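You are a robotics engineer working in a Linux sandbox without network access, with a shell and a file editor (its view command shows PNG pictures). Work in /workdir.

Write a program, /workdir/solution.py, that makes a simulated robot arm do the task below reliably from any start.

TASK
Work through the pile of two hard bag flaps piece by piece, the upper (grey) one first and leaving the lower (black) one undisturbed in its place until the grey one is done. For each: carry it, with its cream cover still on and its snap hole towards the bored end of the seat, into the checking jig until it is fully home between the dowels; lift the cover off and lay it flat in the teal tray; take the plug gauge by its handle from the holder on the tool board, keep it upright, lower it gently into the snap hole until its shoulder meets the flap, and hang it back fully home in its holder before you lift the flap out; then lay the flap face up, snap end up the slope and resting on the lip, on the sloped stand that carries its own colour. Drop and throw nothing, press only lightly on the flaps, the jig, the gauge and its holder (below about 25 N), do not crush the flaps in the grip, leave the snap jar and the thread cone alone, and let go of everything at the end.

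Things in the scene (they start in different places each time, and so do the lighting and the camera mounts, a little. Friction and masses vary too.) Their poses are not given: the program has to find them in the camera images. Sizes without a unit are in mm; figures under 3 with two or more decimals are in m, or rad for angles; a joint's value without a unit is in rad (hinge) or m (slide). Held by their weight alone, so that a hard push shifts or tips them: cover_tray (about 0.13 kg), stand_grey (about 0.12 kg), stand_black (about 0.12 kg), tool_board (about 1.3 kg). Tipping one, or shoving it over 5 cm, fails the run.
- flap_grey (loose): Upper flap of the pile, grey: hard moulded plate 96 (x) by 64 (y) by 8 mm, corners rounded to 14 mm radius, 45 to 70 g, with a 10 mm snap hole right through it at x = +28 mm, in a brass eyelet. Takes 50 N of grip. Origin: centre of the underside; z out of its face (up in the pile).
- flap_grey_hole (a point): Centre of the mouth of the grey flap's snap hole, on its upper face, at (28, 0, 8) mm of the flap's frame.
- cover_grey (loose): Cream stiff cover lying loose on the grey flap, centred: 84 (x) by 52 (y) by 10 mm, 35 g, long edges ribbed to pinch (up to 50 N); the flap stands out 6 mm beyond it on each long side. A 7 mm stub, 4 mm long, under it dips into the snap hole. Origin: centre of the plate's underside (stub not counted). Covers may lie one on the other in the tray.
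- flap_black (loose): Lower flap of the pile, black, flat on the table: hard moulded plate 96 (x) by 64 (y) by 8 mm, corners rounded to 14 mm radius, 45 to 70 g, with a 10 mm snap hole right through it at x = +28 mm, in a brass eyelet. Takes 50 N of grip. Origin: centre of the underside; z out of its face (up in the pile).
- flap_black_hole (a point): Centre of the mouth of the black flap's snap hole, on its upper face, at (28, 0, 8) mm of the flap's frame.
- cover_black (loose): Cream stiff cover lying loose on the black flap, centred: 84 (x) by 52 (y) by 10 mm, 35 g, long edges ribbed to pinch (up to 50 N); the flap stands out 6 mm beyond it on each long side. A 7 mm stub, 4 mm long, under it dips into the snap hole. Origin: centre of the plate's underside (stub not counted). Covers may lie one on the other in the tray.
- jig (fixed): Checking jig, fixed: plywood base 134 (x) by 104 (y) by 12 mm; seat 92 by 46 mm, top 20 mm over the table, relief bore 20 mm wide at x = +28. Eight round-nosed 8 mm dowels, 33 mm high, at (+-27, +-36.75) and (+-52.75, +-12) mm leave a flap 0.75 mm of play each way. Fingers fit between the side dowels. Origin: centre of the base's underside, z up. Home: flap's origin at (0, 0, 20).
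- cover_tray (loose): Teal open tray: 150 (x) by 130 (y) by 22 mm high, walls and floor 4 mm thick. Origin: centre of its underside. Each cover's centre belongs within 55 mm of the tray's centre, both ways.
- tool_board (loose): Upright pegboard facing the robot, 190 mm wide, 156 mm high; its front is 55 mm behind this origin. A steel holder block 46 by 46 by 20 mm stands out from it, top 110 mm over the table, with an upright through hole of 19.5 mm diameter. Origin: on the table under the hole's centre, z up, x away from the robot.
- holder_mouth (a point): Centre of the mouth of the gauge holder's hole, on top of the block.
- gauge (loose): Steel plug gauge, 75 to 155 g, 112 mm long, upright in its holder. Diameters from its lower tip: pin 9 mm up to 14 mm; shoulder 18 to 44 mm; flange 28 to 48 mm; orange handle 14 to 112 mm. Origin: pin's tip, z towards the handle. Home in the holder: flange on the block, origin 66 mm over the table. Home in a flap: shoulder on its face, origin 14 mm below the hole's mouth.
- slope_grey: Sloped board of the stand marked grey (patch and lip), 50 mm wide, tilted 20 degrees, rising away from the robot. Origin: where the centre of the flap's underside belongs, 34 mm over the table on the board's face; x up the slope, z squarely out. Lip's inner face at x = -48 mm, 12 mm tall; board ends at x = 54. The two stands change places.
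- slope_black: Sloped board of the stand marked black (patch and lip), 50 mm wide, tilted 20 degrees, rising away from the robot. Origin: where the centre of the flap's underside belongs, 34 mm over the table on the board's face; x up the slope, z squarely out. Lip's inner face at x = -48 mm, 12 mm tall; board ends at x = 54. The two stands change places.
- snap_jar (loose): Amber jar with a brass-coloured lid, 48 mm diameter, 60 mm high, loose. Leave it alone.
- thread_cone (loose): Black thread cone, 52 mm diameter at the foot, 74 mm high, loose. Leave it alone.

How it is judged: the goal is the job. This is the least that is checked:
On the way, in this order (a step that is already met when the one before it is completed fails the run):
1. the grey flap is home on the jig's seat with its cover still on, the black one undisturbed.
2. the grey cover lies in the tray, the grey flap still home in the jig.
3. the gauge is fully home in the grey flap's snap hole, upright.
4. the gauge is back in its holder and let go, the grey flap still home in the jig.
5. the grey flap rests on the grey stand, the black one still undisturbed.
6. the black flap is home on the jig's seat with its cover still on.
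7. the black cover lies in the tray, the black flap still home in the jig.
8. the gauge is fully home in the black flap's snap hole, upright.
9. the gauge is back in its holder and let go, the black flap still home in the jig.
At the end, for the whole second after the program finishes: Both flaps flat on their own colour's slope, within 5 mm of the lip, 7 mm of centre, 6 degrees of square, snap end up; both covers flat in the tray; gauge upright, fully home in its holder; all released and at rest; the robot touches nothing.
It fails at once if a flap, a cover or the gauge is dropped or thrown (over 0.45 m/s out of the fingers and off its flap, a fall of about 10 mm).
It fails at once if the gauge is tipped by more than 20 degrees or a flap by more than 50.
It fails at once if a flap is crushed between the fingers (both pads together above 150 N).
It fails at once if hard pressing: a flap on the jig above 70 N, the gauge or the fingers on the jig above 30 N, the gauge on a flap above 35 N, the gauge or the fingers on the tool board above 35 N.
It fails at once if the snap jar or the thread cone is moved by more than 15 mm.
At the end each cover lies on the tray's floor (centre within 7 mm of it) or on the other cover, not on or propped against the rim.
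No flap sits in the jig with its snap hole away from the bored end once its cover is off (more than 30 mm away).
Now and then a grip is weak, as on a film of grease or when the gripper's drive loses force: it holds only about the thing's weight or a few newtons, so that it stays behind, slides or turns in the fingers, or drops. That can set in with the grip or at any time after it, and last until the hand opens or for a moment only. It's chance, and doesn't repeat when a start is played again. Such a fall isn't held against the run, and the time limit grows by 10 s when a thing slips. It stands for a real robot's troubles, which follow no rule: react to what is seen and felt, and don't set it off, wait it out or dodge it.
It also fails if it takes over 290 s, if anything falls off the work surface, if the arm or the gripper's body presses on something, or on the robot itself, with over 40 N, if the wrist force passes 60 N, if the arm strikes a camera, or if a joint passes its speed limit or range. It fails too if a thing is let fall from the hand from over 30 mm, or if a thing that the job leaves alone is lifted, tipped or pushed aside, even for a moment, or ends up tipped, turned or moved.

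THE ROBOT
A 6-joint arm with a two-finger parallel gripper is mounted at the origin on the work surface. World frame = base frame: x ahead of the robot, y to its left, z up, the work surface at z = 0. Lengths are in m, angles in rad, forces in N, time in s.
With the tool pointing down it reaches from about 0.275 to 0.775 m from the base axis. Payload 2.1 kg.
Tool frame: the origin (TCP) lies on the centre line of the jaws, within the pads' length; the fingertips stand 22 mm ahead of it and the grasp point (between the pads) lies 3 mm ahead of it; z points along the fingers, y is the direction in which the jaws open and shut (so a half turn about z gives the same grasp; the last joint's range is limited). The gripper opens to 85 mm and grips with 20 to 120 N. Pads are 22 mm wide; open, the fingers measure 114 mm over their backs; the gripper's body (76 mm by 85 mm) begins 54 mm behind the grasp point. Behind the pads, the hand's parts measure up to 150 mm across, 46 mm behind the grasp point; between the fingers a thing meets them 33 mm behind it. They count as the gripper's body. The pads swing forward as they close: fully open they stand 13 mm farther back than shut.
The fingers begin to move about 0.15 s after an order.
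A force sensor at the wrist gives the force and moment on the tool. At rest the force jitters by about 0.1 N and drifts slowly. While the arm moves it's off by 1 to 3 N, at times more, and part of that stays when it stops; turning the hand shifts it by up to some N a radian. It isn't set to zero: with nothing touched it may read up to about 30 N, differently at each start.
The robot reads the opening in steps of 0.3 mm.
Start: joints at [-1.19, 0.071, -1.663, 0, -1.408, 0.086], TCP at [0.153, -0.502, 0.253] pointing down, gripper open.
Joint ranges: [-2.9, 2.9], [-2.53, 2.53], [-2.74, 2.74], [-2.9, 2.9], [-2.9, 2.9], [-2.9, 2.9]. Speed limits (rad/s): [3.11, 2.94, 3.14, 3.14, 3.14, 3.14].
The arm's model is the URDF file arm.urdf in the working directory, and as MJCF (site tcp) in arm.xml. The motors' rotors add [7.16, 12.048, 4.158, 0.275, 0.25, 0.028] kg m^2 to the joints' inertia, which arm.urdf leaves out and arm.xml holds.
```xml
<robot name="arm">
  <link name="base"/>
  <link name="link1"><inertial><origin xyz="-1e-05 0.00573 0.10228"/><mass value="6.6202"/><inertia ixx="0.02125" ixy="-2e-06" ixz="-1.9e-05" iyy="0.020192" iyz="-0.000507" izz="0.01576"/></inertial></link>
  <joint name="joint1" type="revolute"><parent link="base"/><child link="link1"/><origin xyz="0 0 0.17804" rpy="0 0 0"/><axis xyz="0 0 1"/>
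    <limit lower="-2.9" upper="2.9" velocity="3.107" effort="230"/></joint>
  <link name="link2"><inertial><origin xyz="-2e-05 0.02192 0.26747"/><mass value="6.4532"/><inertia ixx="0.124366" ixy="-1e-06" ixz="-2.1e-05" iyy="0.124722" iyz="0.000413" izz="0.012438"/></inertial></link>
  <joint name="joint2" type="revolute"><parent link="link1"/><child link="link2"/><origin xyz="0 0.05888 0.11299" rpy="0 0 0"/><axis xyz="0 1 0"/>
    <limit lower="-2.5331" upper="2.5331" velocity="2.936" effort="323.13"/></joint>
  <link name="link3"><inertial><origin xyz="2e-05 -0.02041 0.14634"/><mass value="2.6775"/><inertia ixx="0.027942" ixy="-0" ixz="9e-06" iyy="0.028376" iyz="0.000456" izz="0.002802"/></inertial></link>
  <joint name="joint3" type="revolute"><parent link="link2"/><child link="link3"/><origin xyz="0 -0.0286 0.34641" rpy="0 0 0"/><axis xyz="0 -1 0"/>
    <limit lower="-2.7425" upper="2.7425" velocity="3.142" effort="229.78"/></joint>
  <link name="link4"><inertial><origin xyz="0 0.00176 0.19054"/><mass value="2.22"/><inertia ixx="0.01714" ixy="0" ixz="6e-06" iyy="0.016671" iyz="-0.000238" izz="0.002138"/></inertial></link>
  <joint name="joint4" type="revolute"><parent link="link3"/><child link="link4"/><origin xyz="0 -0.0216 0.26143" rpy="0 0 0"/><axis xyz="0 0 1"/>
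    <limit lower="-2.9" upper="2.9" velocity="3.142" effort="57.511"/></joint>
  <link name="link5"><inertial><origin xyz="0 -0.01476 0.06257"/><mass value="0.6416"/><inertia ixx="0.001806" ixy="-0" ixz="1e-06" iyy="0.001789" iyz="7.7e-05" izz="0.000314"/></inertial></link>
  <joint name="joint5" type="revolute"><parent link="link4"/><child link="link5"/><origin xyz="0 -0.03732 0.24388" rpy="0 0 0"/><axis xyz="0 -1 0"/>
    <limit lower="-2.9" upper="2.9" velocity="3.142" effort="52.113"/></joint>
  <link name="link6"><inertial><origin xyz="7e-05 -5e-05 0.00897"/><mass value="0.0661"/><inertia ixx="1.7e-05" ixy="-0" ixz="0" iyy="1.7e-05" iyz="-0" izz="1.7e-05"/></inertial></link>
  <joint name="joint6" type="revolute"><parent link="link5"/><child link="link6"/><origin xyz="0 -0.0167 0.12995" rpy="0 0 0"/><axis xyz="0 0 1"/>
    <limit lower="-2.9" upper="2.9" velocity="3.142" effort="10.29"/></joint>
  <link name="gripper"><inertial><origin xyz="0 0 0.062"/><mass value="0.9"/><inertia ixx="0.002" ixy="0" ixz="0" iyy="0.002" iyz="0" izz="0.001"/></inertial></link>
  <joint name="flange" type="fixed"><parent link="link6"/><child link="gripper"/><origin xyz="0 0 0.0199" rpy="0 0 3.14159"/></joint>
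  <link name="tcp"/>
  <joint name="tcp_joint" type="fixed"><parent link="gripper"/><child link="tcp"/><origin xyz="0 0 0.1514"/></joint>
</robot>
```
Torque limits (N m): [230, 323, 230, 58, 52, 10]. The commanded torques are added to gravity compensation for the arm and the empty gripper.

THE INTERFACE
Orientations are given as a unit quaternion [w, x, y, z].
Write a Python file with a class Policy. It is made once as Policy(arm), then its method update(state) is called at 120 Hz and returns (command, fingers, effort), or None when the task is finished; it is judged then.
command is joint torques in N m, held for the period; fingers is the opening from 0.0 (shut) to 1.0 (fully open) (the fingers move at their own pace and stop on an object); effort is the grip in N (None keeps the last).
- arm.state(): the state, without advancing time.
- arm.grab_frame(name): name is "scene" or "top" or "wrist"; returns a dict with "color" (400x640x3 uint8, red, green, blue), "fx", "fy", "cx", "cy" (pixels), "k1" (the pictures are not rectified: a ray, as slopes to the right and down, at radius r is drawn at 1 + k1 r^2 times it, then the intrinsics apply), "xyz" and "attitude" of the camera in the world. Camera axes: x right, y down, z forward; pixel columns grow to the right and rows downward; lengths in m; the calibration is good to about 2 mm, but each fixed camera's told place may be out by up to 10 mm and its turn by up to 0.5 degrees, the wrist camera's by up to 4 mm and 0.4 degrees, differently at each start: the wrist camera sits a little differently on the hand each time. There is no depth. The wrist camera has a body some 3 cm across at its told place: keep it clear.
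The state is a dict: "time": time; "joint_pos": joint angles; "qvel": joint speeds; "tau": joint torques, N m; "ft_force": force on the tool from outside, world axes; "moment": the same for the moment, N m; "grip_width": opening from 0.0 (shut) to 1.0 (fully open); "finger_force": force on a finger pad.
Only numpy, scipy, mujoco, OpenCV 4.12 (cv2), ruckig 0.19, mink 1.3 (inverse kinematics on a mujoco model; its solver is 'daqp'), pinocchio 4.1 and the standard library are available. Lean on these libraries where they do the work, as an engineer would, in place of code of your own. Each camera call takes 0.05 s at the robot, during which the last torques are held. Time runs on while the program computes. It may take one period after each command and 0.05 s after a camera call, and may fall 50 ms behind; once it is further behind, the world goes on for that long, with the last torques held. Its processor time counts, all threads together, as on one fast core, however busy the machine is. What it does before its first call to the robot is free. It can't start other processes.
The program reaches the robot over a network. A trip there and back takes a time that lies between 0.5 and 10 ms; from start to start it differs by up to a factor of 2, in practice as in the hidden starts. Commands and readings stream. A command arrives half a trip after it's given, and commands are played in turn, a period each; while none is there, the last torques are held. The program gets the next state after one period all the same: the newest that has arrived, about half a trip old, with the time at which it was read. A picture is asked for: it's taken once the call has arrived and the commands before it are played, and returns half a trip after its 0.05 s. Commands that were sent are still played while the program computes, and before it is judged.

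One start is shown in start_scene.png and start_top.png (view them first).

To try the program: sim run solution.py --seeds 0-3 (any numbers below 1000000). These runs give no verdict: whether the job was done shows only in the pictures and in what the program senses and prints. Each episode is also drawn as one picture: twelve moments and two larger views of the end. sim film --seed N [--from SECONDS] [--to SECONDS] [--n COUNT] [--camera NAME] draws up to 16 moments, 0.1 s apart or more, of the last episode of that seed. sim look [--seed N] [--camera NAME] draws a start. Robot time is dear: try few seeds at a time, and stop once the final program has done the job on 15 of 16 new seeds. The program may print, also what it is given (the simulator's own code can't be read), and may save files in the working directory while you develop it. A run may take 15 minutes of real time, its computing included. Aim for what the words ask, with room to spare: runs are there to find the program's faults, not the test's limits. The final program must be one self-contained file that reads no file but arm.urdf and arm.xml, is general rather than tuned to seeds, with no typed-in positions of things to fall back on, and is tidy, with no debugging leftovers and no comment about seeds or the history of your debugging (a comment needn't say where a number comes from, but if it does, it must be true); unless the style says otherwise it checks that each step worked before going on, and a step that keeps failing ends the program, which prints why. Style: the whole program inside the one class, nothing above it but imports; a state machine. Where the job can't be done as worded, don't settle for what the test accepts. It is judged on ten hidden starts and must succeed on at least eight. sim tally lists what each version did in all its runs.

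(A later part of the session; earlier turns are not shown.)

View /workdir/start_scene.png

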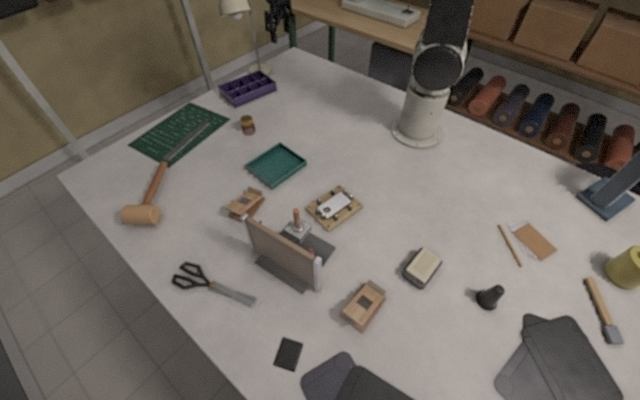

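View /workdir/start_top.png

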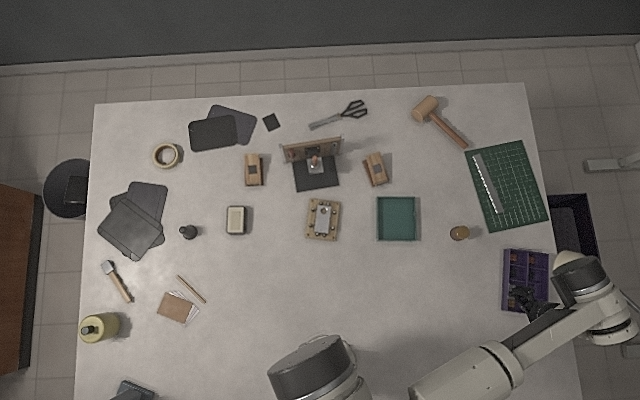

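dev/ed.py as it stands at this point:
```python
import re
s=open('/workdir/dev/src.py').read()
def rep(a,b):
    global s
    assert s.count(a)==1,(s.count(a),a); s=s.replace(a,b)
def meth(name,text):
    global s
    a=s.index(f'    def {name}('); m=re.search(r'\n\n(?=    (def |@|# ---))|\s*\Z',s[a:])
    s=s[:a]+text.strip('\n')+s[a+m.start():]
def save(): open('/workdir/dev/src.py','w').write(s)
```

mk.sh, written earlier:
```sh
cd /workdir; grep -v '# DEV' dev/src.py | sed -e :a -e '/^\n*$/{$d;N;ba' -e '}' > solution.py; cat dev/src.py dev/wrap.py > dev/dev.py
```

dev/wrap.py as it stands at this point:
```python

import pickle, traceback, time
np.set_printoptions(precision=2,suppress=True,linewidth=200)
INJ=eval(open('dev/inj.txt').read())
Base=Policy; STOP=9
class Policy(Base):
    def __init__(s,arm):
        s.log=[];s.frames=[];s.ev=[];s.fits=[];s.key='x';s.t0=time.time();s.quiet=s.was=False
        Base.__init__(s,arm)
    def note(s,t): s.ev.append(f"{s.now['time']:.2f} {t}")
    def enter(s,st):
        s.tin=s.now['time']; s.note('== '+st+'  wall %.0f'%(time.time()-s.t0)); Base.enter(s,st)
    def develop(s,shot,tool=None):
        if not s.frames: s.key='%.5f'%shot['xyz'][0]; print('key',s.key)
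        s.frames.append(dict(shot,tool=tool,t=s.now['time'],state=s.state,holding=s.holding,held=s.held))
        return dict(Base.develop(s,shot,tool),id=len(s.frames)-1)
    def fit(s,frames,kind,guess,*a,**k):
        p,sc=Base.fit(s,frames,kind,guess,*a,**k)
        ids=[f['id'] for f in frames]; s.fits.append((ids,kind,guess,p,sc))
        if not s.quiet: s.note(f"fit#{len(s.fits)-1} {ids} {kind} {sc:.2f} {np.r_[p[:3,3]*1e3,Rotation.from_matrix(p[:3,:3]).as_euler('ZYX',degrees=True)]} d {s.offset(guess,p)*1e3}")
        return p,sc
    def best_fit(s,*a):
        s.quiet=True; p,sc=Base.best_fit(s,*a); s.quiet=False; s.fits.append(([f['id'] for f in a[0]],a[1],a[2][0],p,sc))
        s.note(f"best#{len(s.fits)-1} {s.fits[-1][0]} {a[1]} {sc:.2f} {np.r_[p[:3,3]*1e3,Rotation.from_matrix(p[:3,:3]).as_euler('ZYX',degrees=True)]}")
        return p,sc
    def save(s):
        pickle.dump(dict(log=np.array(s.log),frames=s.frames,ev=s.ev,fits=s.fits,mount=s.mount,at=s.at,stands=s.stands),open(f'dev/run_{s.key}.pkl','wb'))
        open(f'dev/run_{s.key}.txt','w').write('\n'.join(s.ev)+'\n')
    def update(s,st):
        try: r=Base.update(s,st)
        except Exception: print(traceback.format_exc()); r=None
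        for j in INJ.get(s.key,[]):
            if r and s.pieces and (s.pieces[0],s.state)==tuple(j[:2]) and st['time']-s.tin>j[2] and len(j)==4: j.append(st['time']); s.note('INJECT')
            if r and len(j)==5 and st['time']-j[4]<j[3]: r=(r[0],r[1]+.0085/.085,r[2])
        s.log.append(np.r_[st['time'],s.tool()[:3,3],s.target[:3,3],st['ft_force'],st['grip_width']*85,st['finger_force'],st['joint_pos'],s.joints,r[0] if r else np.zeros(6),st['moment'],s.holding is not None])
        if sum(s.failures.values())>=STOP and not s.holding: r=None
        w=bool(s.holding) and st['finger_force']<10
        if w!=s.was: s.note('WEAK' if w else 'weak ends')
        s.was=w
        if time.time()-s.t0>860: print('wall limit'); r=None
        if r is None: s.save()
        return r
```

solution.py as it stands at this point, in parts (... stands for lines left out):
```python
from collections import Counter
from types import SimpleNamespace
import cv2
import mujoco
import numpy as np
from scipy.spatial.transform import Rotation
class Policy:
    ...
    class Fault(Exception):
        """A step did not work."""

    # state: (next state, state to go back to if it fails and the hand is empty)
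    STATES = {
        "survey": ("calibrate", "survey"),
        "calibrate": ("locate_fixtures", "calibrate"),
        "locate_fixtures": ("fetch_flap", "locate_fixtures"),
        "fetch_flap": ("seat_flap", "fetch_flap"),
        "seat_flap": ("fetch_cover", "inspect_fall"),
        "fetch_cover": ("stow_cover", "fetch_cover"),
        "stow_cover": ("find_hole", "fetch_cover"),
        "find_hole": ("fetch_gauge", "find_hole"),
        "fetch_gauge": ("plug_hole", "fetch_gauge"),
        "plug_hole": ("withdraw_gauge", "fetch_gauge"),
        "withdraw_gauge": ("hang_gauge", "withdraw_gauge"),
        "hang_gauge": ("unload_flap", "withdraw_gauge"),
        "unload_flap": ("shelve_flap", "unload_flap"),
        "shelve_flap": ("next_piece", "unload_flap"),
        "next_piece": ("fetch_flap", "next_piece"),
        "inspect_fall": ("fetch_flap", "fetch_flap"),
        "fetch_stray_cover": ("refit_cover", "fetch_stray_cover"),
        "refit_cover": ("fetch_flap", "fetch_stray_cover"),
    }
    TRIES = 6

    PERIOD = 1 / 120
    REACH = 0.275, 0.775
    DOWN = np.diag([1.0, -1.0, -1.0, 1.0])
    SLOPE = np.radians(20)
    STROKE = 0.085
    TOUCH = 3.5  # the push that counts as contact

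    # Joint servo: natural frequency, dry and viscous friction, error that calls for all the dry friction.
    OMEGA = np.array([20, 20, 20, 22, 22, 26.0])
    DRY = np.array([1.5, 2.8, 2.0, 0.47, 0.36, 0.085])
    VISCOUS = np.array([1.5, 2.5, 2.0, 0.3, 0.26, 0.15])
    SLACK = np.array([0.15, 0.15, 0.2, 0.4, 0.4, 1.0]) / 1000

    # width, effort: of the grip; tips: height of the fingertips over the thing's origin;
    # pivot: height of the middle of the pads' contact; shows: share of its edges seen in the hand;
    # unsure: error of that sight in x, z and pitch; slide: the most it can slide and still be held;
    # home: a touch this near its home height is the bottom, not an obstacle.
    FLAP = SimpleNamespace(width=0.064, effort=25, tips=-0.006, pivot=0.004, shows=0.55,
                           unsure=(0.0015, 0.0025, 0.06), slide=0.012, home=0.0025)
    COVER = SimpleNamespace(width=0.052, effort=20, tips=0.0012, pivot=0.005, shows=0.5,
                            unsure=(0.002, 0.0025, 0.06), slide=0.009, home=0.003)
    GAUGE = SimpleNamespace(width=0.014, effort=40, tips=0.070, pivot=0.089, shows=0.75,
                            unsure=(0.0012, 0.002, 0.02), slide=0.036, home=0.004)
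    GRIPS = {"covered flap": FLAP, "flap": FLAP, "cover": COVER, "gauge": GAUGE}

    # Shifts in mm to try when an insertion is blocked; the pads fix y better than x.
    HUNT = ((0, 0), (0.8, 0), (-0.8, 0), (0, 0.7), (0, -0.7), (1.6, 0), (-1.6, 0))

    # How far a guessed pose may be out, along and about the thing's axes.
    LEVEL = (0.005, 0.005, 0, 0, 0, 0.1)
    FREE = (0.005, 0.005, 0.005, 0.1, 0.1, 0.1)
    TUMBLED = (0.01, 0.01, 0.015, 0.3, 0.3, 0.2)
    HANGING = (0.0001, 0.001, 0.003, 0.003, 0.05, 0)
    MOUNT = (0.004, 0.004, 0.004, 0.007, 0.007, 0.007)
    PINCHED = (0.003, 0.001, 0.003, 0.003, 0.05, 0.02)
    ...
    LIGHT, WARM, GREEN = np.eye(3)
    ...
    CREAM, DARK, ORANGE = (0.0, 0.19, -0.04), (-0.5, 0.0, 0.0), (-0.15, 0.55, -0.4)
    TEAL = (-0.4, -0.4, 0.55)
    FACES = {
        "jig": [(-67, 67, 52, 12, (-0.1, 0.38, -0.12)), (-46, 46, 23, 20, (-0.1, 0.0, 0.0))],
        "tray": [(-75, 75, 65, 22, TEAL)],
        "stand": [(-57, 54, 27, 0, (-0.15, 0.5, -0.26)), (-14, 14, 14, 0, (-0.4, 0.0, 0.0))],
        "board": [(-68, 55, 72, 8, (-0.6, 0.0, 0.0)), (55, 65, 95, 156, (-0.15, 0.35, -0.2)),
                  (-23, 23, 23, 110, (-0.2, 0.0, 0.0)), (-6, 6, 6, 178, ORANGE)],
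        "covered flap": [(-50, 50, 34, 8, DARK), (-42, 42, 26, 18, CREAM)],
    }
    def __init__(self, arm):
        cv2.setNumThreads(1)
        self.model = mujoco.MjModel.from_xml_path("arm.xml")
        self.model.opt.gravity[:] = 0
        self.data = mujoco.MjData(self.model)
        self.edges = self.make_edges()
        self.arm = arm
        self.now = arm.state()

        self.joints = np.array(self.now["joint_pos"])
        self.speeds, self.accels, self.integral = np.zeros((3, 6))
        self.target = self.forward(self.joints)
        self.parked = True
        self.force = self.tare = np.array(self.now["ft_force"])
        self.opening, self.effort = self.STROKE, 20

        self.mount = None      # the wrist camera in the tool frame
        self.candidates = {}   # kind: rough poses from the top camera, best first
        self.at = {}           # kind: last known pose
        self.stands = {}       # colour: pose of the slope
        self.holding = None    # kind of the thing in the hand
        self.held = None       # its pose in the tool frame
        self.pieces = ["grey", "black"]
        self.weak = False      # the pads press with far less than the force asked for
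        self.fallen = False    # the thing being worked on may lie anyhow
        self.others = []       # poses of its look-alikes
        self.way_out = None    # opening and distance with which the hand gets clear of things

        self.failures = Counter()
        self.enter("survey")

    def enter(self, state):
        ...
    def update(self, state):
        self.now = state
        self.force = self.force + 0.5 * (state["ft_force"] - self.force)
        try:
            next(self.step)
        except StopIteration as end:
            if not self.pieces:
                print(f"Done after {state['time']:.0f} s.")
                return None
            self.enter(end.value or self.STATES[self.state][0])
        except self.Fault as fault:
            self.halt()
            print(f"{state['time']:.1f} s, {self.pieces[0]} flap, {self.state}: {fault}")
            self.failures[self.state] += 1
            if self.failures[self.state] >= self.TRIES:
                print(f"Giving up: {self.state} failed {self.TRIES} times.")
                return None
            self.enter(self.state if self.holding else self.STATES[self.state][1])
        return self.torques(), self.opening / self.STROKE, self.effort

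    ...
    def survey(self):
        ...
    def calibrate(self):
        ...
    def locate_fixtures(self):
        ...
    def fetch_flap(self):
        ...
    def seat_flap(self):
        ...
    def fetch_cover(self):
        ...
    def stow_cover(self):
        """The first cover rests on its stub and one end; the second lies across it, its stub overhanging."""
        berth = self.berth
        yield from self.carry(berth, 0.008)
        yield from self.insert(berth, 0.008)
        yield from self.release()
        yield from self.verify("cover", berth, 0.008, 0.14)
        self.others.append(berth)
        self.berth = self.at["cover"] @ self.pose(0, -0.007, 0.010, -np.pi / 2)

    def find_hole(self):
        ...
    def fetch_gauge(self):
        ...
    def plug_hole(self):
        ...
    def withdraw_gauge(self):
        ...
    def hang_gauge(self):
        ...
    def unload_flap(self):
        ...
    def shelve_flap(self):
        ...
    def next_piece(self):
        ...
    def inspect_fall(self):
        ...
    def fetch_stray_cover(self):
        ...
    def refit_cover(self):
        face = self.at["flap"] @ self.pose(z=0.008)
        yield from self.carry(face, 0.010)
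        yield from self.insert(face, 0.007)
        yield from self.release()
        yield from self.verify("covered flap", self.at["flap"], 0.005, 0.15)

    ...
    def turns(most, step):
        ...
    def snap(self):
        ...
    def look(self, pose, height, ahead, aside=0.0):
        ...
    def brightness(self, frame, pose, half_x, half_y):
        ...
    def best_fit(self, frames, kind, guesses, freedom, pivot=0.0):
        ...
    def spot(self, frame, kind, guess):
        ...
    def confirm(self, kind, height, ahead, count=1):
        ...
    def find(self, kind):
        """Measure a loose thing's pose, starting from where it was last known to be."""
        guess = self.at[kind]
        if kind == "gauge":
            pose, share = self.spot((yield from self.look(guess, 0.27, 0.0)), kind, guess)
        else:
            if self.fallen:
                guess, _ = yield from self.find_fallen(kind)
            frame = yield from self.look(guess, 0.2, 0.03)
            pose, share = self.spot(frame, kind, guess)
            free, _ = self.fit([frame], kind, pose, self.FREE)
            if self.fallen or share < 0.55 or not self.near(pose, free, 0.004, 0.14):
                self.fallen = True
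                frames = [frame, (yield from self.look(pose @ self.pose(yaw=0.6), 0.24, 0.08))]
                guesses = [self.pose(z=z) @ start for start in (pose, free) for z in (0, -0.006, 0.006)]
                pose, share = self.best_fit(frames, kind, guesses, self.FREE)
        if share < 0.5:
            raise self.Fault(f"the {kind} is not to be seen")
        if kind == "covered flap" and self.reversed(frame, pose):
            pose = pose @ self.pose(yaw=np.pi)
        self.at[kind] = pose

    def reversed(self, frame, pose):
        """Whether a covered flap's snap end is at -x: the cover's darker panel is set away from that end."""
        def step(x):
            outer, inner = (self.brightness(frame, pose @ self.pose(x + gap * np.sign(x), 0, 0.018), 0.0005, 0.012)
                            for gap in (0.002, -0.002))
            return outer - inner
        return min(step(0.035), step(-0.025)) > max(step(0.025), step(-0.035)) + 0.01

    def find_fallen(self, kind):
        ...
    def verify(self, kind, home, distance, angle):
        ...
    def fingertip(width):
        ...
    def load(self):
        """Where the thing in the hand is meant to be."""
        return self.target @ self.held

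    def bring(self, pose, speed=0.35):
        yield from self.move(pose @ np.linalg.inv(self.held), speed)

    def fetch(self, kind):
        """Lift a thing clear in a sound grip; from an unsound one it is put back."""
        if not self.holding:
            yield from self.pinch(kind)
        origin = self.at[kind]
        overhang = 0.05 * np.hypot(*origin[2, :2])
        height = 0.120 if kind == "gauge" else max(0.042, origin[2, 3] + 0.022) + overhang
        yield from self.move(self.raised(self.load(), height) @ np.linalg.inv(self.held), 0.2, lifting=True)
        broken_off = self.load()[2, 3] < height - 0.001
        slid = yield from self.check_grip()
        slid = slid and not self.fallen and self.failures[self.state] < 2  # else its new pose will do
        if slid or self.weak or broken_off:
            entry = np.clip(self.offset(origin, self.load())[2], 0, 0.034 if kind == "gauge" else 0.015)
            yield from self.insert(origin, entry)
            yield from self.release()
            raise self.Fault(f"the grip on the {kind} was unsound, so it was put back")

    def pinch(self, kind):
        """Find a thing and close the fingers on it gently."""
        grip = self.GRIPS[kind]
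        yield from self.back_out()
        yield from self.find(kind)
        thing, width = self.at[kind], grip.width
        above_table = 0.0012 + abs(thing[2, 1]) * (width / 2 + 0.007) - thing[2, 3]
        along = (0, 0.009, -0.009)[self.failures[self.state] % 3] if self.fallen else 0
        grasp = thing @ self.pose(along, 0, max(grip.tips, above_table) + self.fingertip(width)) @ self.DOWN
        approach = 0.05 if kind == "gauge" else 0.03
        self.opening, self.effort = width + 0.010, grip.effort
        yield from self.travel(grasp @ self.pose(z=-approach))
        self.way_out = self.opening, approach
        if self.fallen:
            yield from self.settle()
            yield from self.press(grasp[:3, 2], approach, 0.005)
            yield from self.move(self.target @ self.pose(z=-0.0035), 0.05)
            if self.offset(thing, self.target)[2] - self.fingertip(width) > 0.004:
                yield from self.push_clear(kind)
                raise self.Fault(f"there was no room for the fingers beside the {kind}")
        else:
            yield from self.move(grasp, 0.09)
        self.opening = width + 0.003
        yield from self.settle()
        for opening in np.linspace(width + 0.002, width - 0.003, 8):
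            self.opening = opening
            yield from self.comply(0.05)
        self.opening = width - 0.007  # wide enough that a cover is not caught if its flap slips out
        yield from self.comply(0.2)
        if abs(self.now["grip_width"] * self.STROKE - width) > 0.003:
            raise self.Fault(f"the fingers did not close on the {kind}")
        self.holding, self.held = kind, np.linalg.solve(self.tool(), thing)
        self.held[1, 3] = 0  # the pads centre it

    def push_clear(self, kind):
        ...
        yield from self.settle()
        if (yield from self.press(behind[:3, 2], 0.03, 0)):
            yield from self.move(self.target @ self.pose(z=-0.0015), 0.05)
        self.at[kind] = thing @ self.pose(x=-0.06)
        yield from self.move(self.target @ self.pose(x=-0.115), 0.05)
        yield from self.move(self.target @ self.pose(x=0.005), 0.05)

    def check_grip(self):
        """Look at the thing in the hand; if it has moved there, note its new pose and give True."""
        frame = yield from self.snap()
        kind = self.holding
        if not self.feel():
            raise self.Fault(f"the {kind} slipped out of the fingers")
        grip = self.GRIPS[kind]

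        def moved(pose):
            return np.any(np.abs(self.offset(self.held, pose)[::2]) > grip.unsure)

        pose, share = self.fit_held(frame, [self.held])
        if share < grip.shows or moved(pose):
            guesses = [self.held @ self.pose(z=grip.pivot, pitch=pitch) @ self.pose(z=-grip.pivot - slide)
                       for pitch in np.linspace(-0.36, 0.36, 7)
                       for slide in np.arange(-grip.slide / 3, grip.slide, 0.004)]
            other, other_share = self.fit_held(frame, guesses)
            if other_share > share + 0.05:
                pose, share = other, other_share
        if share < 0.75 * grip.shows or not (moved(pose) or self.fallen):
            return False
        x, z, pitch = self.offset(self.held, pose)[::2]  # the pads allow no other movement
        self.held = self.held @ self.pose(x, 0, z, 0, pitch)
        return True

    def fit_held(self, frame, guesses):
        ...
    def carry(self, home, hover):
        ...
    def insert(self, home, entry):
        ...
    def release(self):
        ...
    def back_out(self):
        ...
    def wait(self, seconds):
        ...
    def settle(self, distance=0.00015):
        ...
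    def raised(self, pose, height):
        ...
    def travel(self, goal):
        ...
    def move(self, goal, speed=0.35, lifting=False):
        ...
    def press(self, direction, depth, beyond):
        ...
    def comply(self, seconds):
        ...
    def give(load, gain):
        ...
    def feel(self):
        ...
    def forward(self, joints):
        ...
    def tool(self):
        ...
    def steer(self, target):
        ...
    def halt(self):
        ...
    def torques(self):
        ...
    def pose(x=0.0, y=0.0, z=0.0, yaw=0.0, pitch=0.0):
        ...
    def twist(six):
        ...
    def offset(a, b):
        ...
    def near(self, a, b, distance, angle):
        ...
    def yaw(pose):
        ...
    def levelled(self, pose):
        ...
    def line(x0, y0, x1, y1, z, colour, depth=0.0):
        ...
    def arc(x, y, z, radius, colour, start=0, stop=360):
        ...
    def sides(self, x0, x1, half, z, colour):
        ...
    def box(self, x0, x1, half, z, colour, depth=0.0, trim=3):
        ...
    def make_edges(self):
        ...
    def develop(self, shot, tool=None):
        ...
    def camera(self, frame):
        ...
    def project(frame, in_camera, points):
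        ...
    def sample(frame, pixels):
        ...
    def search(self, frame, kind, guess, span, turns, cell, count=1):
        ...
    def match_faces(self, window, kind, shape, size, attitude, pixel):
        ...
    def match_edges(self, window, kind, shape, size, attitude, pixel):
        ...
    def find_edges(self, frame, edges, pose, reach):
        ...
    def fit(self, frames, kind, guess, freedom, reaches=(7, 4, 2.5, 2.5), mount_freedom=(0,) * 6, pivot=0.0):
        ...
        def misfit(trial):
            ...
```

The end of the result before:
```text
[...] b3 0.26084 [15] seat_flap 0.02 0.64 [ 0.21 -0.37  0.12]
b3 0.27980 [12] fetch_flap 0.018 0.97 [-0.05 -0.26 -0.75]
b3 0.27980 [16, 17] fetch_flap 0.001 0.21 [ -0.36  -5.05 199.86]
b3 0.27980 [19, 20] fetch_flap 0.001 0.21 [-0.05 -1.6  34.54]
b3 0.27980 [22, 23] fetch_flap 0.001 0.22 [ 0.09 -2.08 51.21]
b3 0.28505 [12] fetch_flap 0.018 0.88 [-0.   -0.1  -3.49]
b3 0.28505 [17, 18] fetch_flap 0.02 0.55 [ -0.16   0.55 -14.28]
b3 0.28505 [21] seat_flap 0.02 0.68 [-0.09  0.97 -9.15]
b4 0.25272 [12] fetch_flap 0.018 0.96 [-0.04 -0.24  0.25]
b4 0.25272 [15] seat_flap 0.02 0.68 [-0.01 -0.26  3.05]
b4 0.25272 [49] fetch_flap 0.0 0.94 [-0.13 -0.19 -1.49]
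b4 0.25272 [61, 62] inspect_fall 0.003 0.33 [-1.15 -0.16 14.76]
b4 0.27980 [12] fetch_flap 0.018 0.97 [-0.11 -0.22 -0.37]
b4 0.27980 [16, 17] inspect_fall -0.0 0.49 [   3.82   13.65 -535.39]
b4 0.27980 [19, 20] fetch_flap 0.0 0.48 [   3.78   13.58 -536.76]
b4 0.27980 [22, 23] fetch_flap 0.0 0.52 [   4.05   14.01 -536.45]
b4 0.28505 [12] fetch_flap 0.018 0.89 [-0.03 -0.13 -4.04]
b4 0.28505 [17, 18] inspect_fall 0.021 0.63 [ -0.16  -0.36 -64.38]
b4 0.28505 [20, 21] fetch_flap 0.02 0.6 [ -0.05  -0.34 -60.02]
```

```bash
cd /workdir/dev; python3 - <<'E'
import ed
from ed import *
rep('''        "locate_fixtures": ("fetch_flap", "locate_fixtures"),
        "fetch_flap": ("seat_flap", "fetch_flap"),
        "seat_flap": ("fetch_cover", "inspect_fall"),
''','''        "locate_fixtures": ("find_flap", "locate_fixtures"),
        "find_flap": ("fetch_flap", "find_flap"),
        "fetch_flap": ("seat_flap", "find_flap"),
        "seat_flap": ("fetch_cover", "find_flap"),
''')
rep('''        "next_piece": ("fetch_flap", "next_piece"),
        "inspect_fall": ("fetch_flap", "fetch_flap"),
''','''        "next_piece": ("find_flap", "next_piece"),
        # If a slip has knocked a cover off its flap too early, it is put on again.
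        "uncover_flap": ("fetch_stray_cover", "find_flap"),
''')
rep('"refit_cover": ("fetch_flap",','"refit_cover": ("find_flap",')
meth('fetch_flap','''
    def find_flap(self):
        """The cover is the easier to see, but only the rim around it tells how the flap lies."""
        frames = yield from self.find("covered flap")
        seen = self.at["covered flap"]
        self.at["cover"] = seen @ self.pose(z=0.008)
        swings = [seen @ self.pose(x=0.028, yaw=turn) @ self.pose(x=-0.028)
                  for turn in self.turns(48 if self.fallen else 6, 6)]
        flap, share = self.best_fit(frames, "rim", swings, self.LEVEL)
        if share < 0.42:
            return "uncover_flap"
        self.at["covered flap"] = self.at["flap"] = flap
        return None if self.near(seen, flap, 0.0045, 0.11) else "fetch_stray_cover"

    def fetch_flap(self):
        if not self.holding:
            yield from self.pinch("covered flap")
        yield from self.lift()
''')
meth('inspect_fall','''
    def uncover_flap(self):
        self.at["flap"], self.fallen = self.at["cover"], True
        flap, share = yield from self.find_fallen("flap")
        if share > 0.52:
            self.at["flap"] = flap
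        else:
            yield from self.push_clear("cover")
        yield from self.find("flap")
''')
rep('''        yield from self.verify("covered flap", self.at["flap"], 0.005, 0.15)
''','''        yield from self.verify("cover", face, 0.005, 0.15)
        self.at["covered flap"] = self.at["flap"]
''')
rep('''        """Measure a loose thing's pose, starting from where it was last known to be."""
        guess = self.at[kind]
        if kind == "gauge":
            pose, share = self.spot((yield from self.look(guess, 0.27, 0.0)), kind, guess)
''','''        """Measure a loose thing's pose, starting from where it was last known to be; gives the frames used."""
        yield from self.back_out()
        guess = self.at[kind]
        if kind == "gauge":
            frames = [(yield from self.look(guess, 0.27, 0.0))]
            pose, share = self.spot(frames[0], kind, guess)
''')
rep('''            frame = yield from self.look(guess, 0.2, 0.03)
            pose, share = self.spot(frame, kind, guess)
            free, _ = self.fit([frame], kind, pose, self.FREE)
''','''            frames = [(yield from self.look(guess, 0.2, 0.03))]
            pose, share = self.spot(frames[0], kind, guess)
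            free, _ = self.fit(frames, kind, pose, self.FREE)
''')
rep("frames = [frame, (yield from self.look(pose @ self.pose(yaw=0.6), 0.24, 0.08))]","frames.append((yield from self.look(pose @ self.pose(yaw=0.6), 0.24, 0.08)))")
rep("""self.reversed(frame, pose):
            pose = pose @ self.pose(yaw=np.pi)
        self.at[kind] = pose
""","""self.back_to_front(frames[0], pose):
            pose = pose @ self.pose(yaw=np.pi)
        self.at[kind] = pose
        return frames
""")
rep("def reversed(","def back_to_front(")
meth('fetch','''
    def fetch(self, kind):
        if not self.holding:
            yield from self.find(kind)
            yield from self.pinch(kind)
        yield from self.lift()

    def lift(self):
        """Lift the load clear in a sound grip; from an unsound one it is put back."""
        kind = self.holding
        origin = self.at[kind]
        overhang = 0.05 * np.hypot(*origin[2, :2])
        height = 0.120 if kind == "gauge" else max(0.042, origin[2, 3] + 0.022) + overhang
        yield from self.move(self.raised(self.load(), height) @ np.linalg.inv(self.held), 0.2, lifting=True)
        broken_off = self.load()[2, 3] < height - 0.001
        slid = yield from self.check_grip(self.fallen)
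        slid = slid and not self.fallen and self.failures[self.state] < 2  # else its new pose will do
        if slid or self.weak or broken_off:
            entry = np.clip(self.offset(origin, self.load())[2], 0, 0.034 if kind == "gauge" else 0.015)
            yield from self.insert(origin, entry, 0.007)
            yield from self.release()
            raise self.Fault(f"the grip on the {kind} was unsound, so it was put back")
''')
rep('''        """Find a thing and close the fingers on it gently."""
        grip = self.GRIPS[kind]
        yield from self.back_out()
        yield from self.find(kind)
''','''        """Close the fingers on a thing gently; beside a fallen one they feel their way down."""
        grip = self.GRIPS[kind]
''')
rep("def check_grip(self):","def check_grip(self, doubtful=False):")
rep('''note its new pose and give True."""''','''note its new pose and give True.

        If its pose was doubtful, the one seen is taken however little it differs.
        """''')
rep("self.offset(self.held, pose)[::2]) > grip.unsure","self.offset(self.held, pose)[[0, 2, 4, 5]]) > grip.unsure")
rep("(moved(pose) or self.fallen)","(moved(pose) or doubtful)")
rep("x, z, pitch = self.offset(self.held, pose)[::2] ","x, z, pitch, yaw = self.offset(self.held, pose)[[0, 2, 4, 5]] ")
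rep("self.pose(x, 0, z, 0, pitch)","self.pose(x, 0, z, yaw, pitch)")
rep('''        self.note(f"   inhand''','''        if kind == "covered flap":  # the cover tells the height, but it may have swung on its stub
            flap, rim_share = self.fit([frame], "rim", pose, self.LEVEL)
            pose = flap if rim_share > 0.4 else pose
        self.note(f"   inhand''')
a=ed.s.index("    # width, effort:"); b=ed.s.index("    GRIPS = {")
rep(ed.s[a:b],'''    # width, effort: of the grip; tips: height of the fingertips over the thing's origin;
    # pivot: height of the middle of the pads' contact; slide: the most it can slide and still be held;
    # shows: share of its edges seen in the hand; unsure: error of that sight in x, z, pitch and yaw.
    FLAP = SimpleNamespace(width=0.064, effort=25, tips=-0.006, pivot=0.004, slide=0.012,
                           shows=0.55, unsure=(0.0015, 0.002, 0.06, 0.025))
    COVER = SimpleNamespace(width=0.052, effort=20, tips=0.0012, pivot=0.005, slide=0.009,
                            shows=0.5, unsure=(0.002, 0.0025, 0.06, 0.04))
    GAUGE = SimpleNamespace(width=0.014, effort=40, tips=0.070, pivot=0.089, slide=0.036,
                            shows=0.75, unsure=(0.0012, 0.002, 0.02, np.inf))
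''')
meth('insert','''
    def insert(self, home, entry, near=0.004):
        """Feel the load home from a height just above first contact, hunting about if it is blocked.

        A touch within near of the home height is the bottom, not an obstacle.
        """
        for x, y in self.HUNT:
            yield from self.bring(home @ self.pose(x / 1000, y / 1000, entry), 0.06)
            yield from self.settle()
            touched = yield from self.press(-home[:3, 2], self.offset(home, self.load())[2], 0.003, near)
            surprised = not touched or abs(self.offset(home, self.load())[2]) > 0.0015
            if surprised or self.holding == "gauge":
                yield from self.check_grip(surprised)
            if self.offset(home, self.load())[2] < near:
                return
            yield from self.bring(self.load() @ self.pose(z=0.0025), 0.05)
        raise self.Fault(f"the {self.holding} does not go home")
''')
rep("self.insert(face, 0.007)","self.insert(face, 0.007, 0.003)")
rep("self.insert(berth, 0.008)","self.insert(berth, 0.008, 0.006)")
meth('press','''
    def press(self, direction, depth, beyond, near=np.inf):
        """Feed slowly until something pushes back (True) or the hand is beyond the depth (False).

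        The hand gives way to sideways forces and twisting. If it meets something more than near
        short of the depth, it leans on it lightly for a while, so that a taper can lead it in.
        """
        self.tare, moment = self.force, self.moment
        velocity, gone, leaning, touched, loaded = np.zeros(3), 0.0, 0.0, False, self.holding
        while gone < depth + beyond:
            push = (self.tare - self.force) @ direction
            leaning += self.PERIOD * (push > self.TOUCH)
            touched = push > self.TOUCH and (depth - gone < near or leaning > 1.0)
            if touched:
                break
            feed = 0.007 if leaning or min(gone, depth - gone) < 0.003 else 0.018
            if push > self.TOUCH / 2:
                feed = 0.0005 * (self.TOUCH + 2 - push)
            sideways = self.force - self.tare + push * direction
            velocity += 0.25 * (feed * direction + self.give(sideways, 0.001) - velocity)
            gone += velocity @ direction * self.PERIOD
            twisting = (self.moment - moment) @ self.target[:3, 2]
            turning = np.clip(0.6 * (twisting - np.clip(twisting, -0.05, 0.05)), -0.08, 0.08) * (leaning > 0)
            self.steer(self.pose(*velocity * self.PERIOD) @ self.target @ self.pose(yaw=turning * self.PERIOD))
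            yield
            if loaded and not self.feel():
                raise self.Fault(f"the {loaded} slipped out of the fingers")
        self.halt()
        yield from self.comply(0.12)
        self.note(f"press left {(depth - gone) * 1e3:.2f} {touched} lean {leaning:.2f}")  # DEV
        return touched
''')
rep('''        self.opening, self.effort = self.STROKE, 20
''','''        self.moment = np.array(self.now["moment"])
        self.opening, self.effort = self.STROKE, 20
''')
rep('''(state["ft_force"] - self.force)
''','''(state["ft_force"] - self.force)
        self.moment = self.moment + 0.3 * (state["moment"] - self.moment)
''')
save()
s=open('wrap.py').read()
s=s.replace("    def save(s):\n","    def save(s):\n        open(f'dev/run_{s.key}.txt','w').write('\\n'.join(s.ev)+'\\n')\n").replace("frames=s.frames,","frames=s.frames[:75],")
open('wrap.py','w').write(s)
E
cat > inj.txt <<'E'
{'0.27980':[['grey','seat_flap',.25,.25]],
 '0.26084':[['grey','seat_flap',.4,.25]],
 '0.28505':[['grey','seat_flap',1.0,.25],['grey','stow_cover',.6,.25]],
 '0.25272':[['grey','seat_flap',.08,.25]]}
E
sed -i "s/^        if r is None: s.save()/        if s.key in INJ and s.state=='fetch_gauge': r=None\n&/" wrap.py; ls -la b4
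sh mk.sh; cd ..; rm dev/run_0*; time sim run dev/dev.py --seeds 8-11
```

```text
total 137752
drwxr-xr-x 2 agent agent     4096 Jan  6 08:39 .
drwxr-xr-x 6 agent agent     4096 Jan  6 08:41 ..
-rw-r--r-- 1 agent agent 65951184 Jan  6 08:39 run_0.25272.pkl
-rw-r--r-- 1 agent agent    30720 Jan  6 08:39 run_0.25272.txt
-rw-r--r-- 1 agent agent 23491414 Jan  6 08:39 run_0.27980.pkl
-rw-r--r-- 1 agent agent    17656 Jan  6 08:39 run_0.27980.txt
-rw-r--r-- 1 agent agent 51528704 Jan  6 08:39 run_0.28505.pkl
-rw-r--r-- 1 agent agent    15842 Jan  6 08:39 run_0.28505.txt
seed 8: ran (18.28 s, 0.7 s of it while the program computed)
  peaks (forces smoothed over 0.04 s; joint_speed as a share of its limit): {'wrist_N': 1.61, 'joint_speed': 0.71}
  printed:
    key 0.27980
    Traceback (most recent call last):
      File "/workdir/dev/dev.py", line 1011, in update
        try: r=Base.update(s,st)
               ~~~~~~~~~~~^^^^^^
      File "/workdir/dev/dev.py", line 137, in update
        next(self.step)
        ~~~~^^^^^^^^^^^
      File "/workdir/dev/dev.py", line 205, in find_flap
        flap, share = self.best_fit(frames, "rim", swings, self.LEVEL)
                      ~~~~~~~~~~~~~^^^^^^^^^^^^^^^^^^^^^^^^^^^^^^^^^^^
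      File "/workdir/dev/dev.py", line 1003, in best_fit
        s.quiet=True; p,sc=Base.best_fit(s,*a); s.quiet=False; s.fits.append(([f['id'] for f in a[0]],a[1],a[2][0],p,sc))
                           ~~~~~~~~~~~~~^^^^^^
      File "/workdir/dev/dev.py", line 333, in best_fit
        fits = [self.fit(frames, kind, guess, freedom, pivot=pivot) for guess in guesses]
                ~~~~~~~~^^^^^^^^^^^^^^^^^^^^^^^^^^^^^^^^^^^^^^^^^^^
      File "/workdir/dev/dev.py", line 998, in fit
        p,sc=Base.fit(s,frames,kind,guess,*a,**k)
             ~~~~~~~~^^^^^^^^^^^^^^^^^^^^^^^^^^^^
      File "/workdir/dev/dev.py", line 951, in fit
        edges, mount = self.edges[kind], self.mount
                       ~~~~~~~~~~^^^^^^
    KeyError: 'rim'
seed 9: ran (17.17 s, 0.81 s of it while the program computed)
  peaks (forces smoothed over 0.04 s; joint_speed as a share of its limit): {'wrist_N': 1.48, 'joint_speed': 0.63}
  printed:
    key 0.26084
    Traceback (most recent call last):
      File "/workdir/dev/dev.py", line 1011, in update
        try: r=Base.update(s,st)
               ~~~~~~~~~~~^^^^^^
      File "/workdir/dev/dev.py", line 137, in update
        next(self.step)
        ~~~~^^^^^^^^^^^
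      File "/workdir/dev/dev.py", line 205, in find_flap
        flap, share = self.best_fit(frames, "rim", swings, self.LEVEL)
                      ~~~~~~~~~~~~~^^^^^^^^^^^^^^^^^^^^^^^^^^^^^^^^^^^
      File "/workdir/dev/dev.py", line 1003, in best_fit
        s.quiet=True; p,sc=Base.best_fit(s,*a); s.quiet=False; s.fits.append(([f['id'] for f in a[0]],a[1],a[2][0],p,sc))
                           ~~~~~~~~~~~~~^^^^^^
      File "/workdir/dev/dev.py", line 333, in best_fit
        fits = [self.fit(frames, kind, guess, freedom, pivot=pivot) for guess in guesses]
                ~~~~~~~~^^^^^^^^^^^^^^^^^^^^^^^^^^^^^^^^^^^^^^^^^^^
      File "/workdir/dev/dev.py", line 998, in fit
        p,sc=Base.fit(s,frames,kind,guess,*a,**k)
             ~~~~~~~~^^^^^^^^^^^^^^^^^^^^^^^^^^^^
      File "/workdir/dev/dev.py", line 951, in fit
        edges, mount = self.edges[kind], self.mount
                       ~~~~~~~~~~^^^^^^
    KeyError: 'rim'
seed 10: ran (17.16 s, 0.62 s of it while the program computed)
  peaks (forces smoothed over 0.04 s; joint_speed as a share of its limit): {'wrist_N': 1.61, 'joint_speed': 0.63}
  printed:
    key 0.28505
    Traceback (most recent call last):
      File "/workdir/dev/dev.py", line 1011, in update
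        try: r=Base.update(s,st)
               ~~~~~~~~~~~^^^^^^
      File "/workdir/dev/dev.py", line 137, in update
        next(self.step)
        ~~~~^^^^^^^^^^^
      File "/workdir/dev/dev.py", line 205, in find_flap
        flap, share = self.best_fit(frames, "rim", swings, self.LEVEL)
                      ~~~~~~~~~~~~~^^^^^^^^^^^^^^^^^^^^^^^^^^^^^^^^^^^
      File "/workdir/dev/dev.py", line 1003, in best_fit
        s.quiet=True; p,sc=Base.best_fit(s,*a); s.quiet=False; s.fits.append(([f['id'] for f in a[0]],a[1],a[2][0],p,sc))
                           ~~~~~~~~~~~~~^^^^^^
      File "/workdir/dev/dev.py", line 333, in best_fit
        fits = [self.fit(frames, kind, guess, freedom, pivot=pivot) for guess in guesses]
                ~~~~~~~~^^^^^^^^^^^^^^^^^^^^^^^^^^^^^^^^^^^^^^^^^^^
      File "/workdir/dev/dev.py", line 998, in fit
        p,sc=Base.fit(s,frames,kind,guess,*a,**k)
             ~~~~~~~~^^^^^^^^^^^^^^^^^^^^^^^^^^^^
      File "/workdir/dev/dev.py", line 951, in fit
        edges, mount = self.edges[kind], self.mount
                       ~~~~~~~~~~^^^^^^
    KeyError: 'rim'
seed 11: ran (17.17 s, 0.91 s of it while the program computed)
  peaks (forces smoothed over 0.04 s; joint_speed as a share of its limit): {'wrist_N': 1.51, 'joint_speed': 0.71}
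  printed:
    key 0.25272
    Traceback (most recent call last):
      File "/workdir/dev/dev.py", line 1011, in update
        try: r=Base.update(s,st)
               ~~~~~~~~~~~^^^^^^
      File "/workdir/dev/dev.py", line 137, in update
        next(self.step)
        ~~~~^^^^^^^^^^^
      File "/workdir/dev/dev.py", line 205, in find_flap
        flap, share = self.best_fit(frames, "rim", swings, self.LEVEL)
                      ~~~~~~~~~~~~~^^^^^^^^^^^^^^^^^^^^^^^^^^^^^^^^^^^
      File "/workdir/dev/dev.py", line 1003, in best_fit
        s.quiet=True; p,sc=Base.best_fit(s,*a); s.quiet=False; s.fits.append(([f['id'] for f in a[0]],a[1],a[2][0],p,sc))
                           ~~~~~~~~~~~~~^^^^^^
      File "/workdir/dev/dev.py", line 333, in best_fit
        fits = [self.fit(frames, kind, guess, freedom, pivot=pivot) for guess in guesses]
                ~~~~~~~~^^^^^^^^^^^^^^^^^^^^^^^^^^^^^^^^^^^^^^^^^^^
      File "/workdir/dev/dev.py", line 998, in fit
        p,sc=Base.fit(s,frames,kind,guess,*a,**k)
             ~~~~~~~~^^^^^^^^^^^^^^^^^^^^^^^^^^^^
      File "/workdir/dev/dev.py", line 951, in fit
        edges, mount = self.edges[kind], self.mount
                       ~~~~~~~~~~^^^^^^
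    KeyError: 'rim'
seed 8 drawn, picture: /workdir/pics/film_51_8.png
seed 9 drawn, picture: /workdir/pics/film_51_9.png
seed 10 drawn, picture: /workdir/pics/film_51_10.png
seed 11 drawn, picture: /workdir/pics/film_51_11.png
4 run

real	1m12.809s
user	0m0.087s
sys	0m0.009s
```

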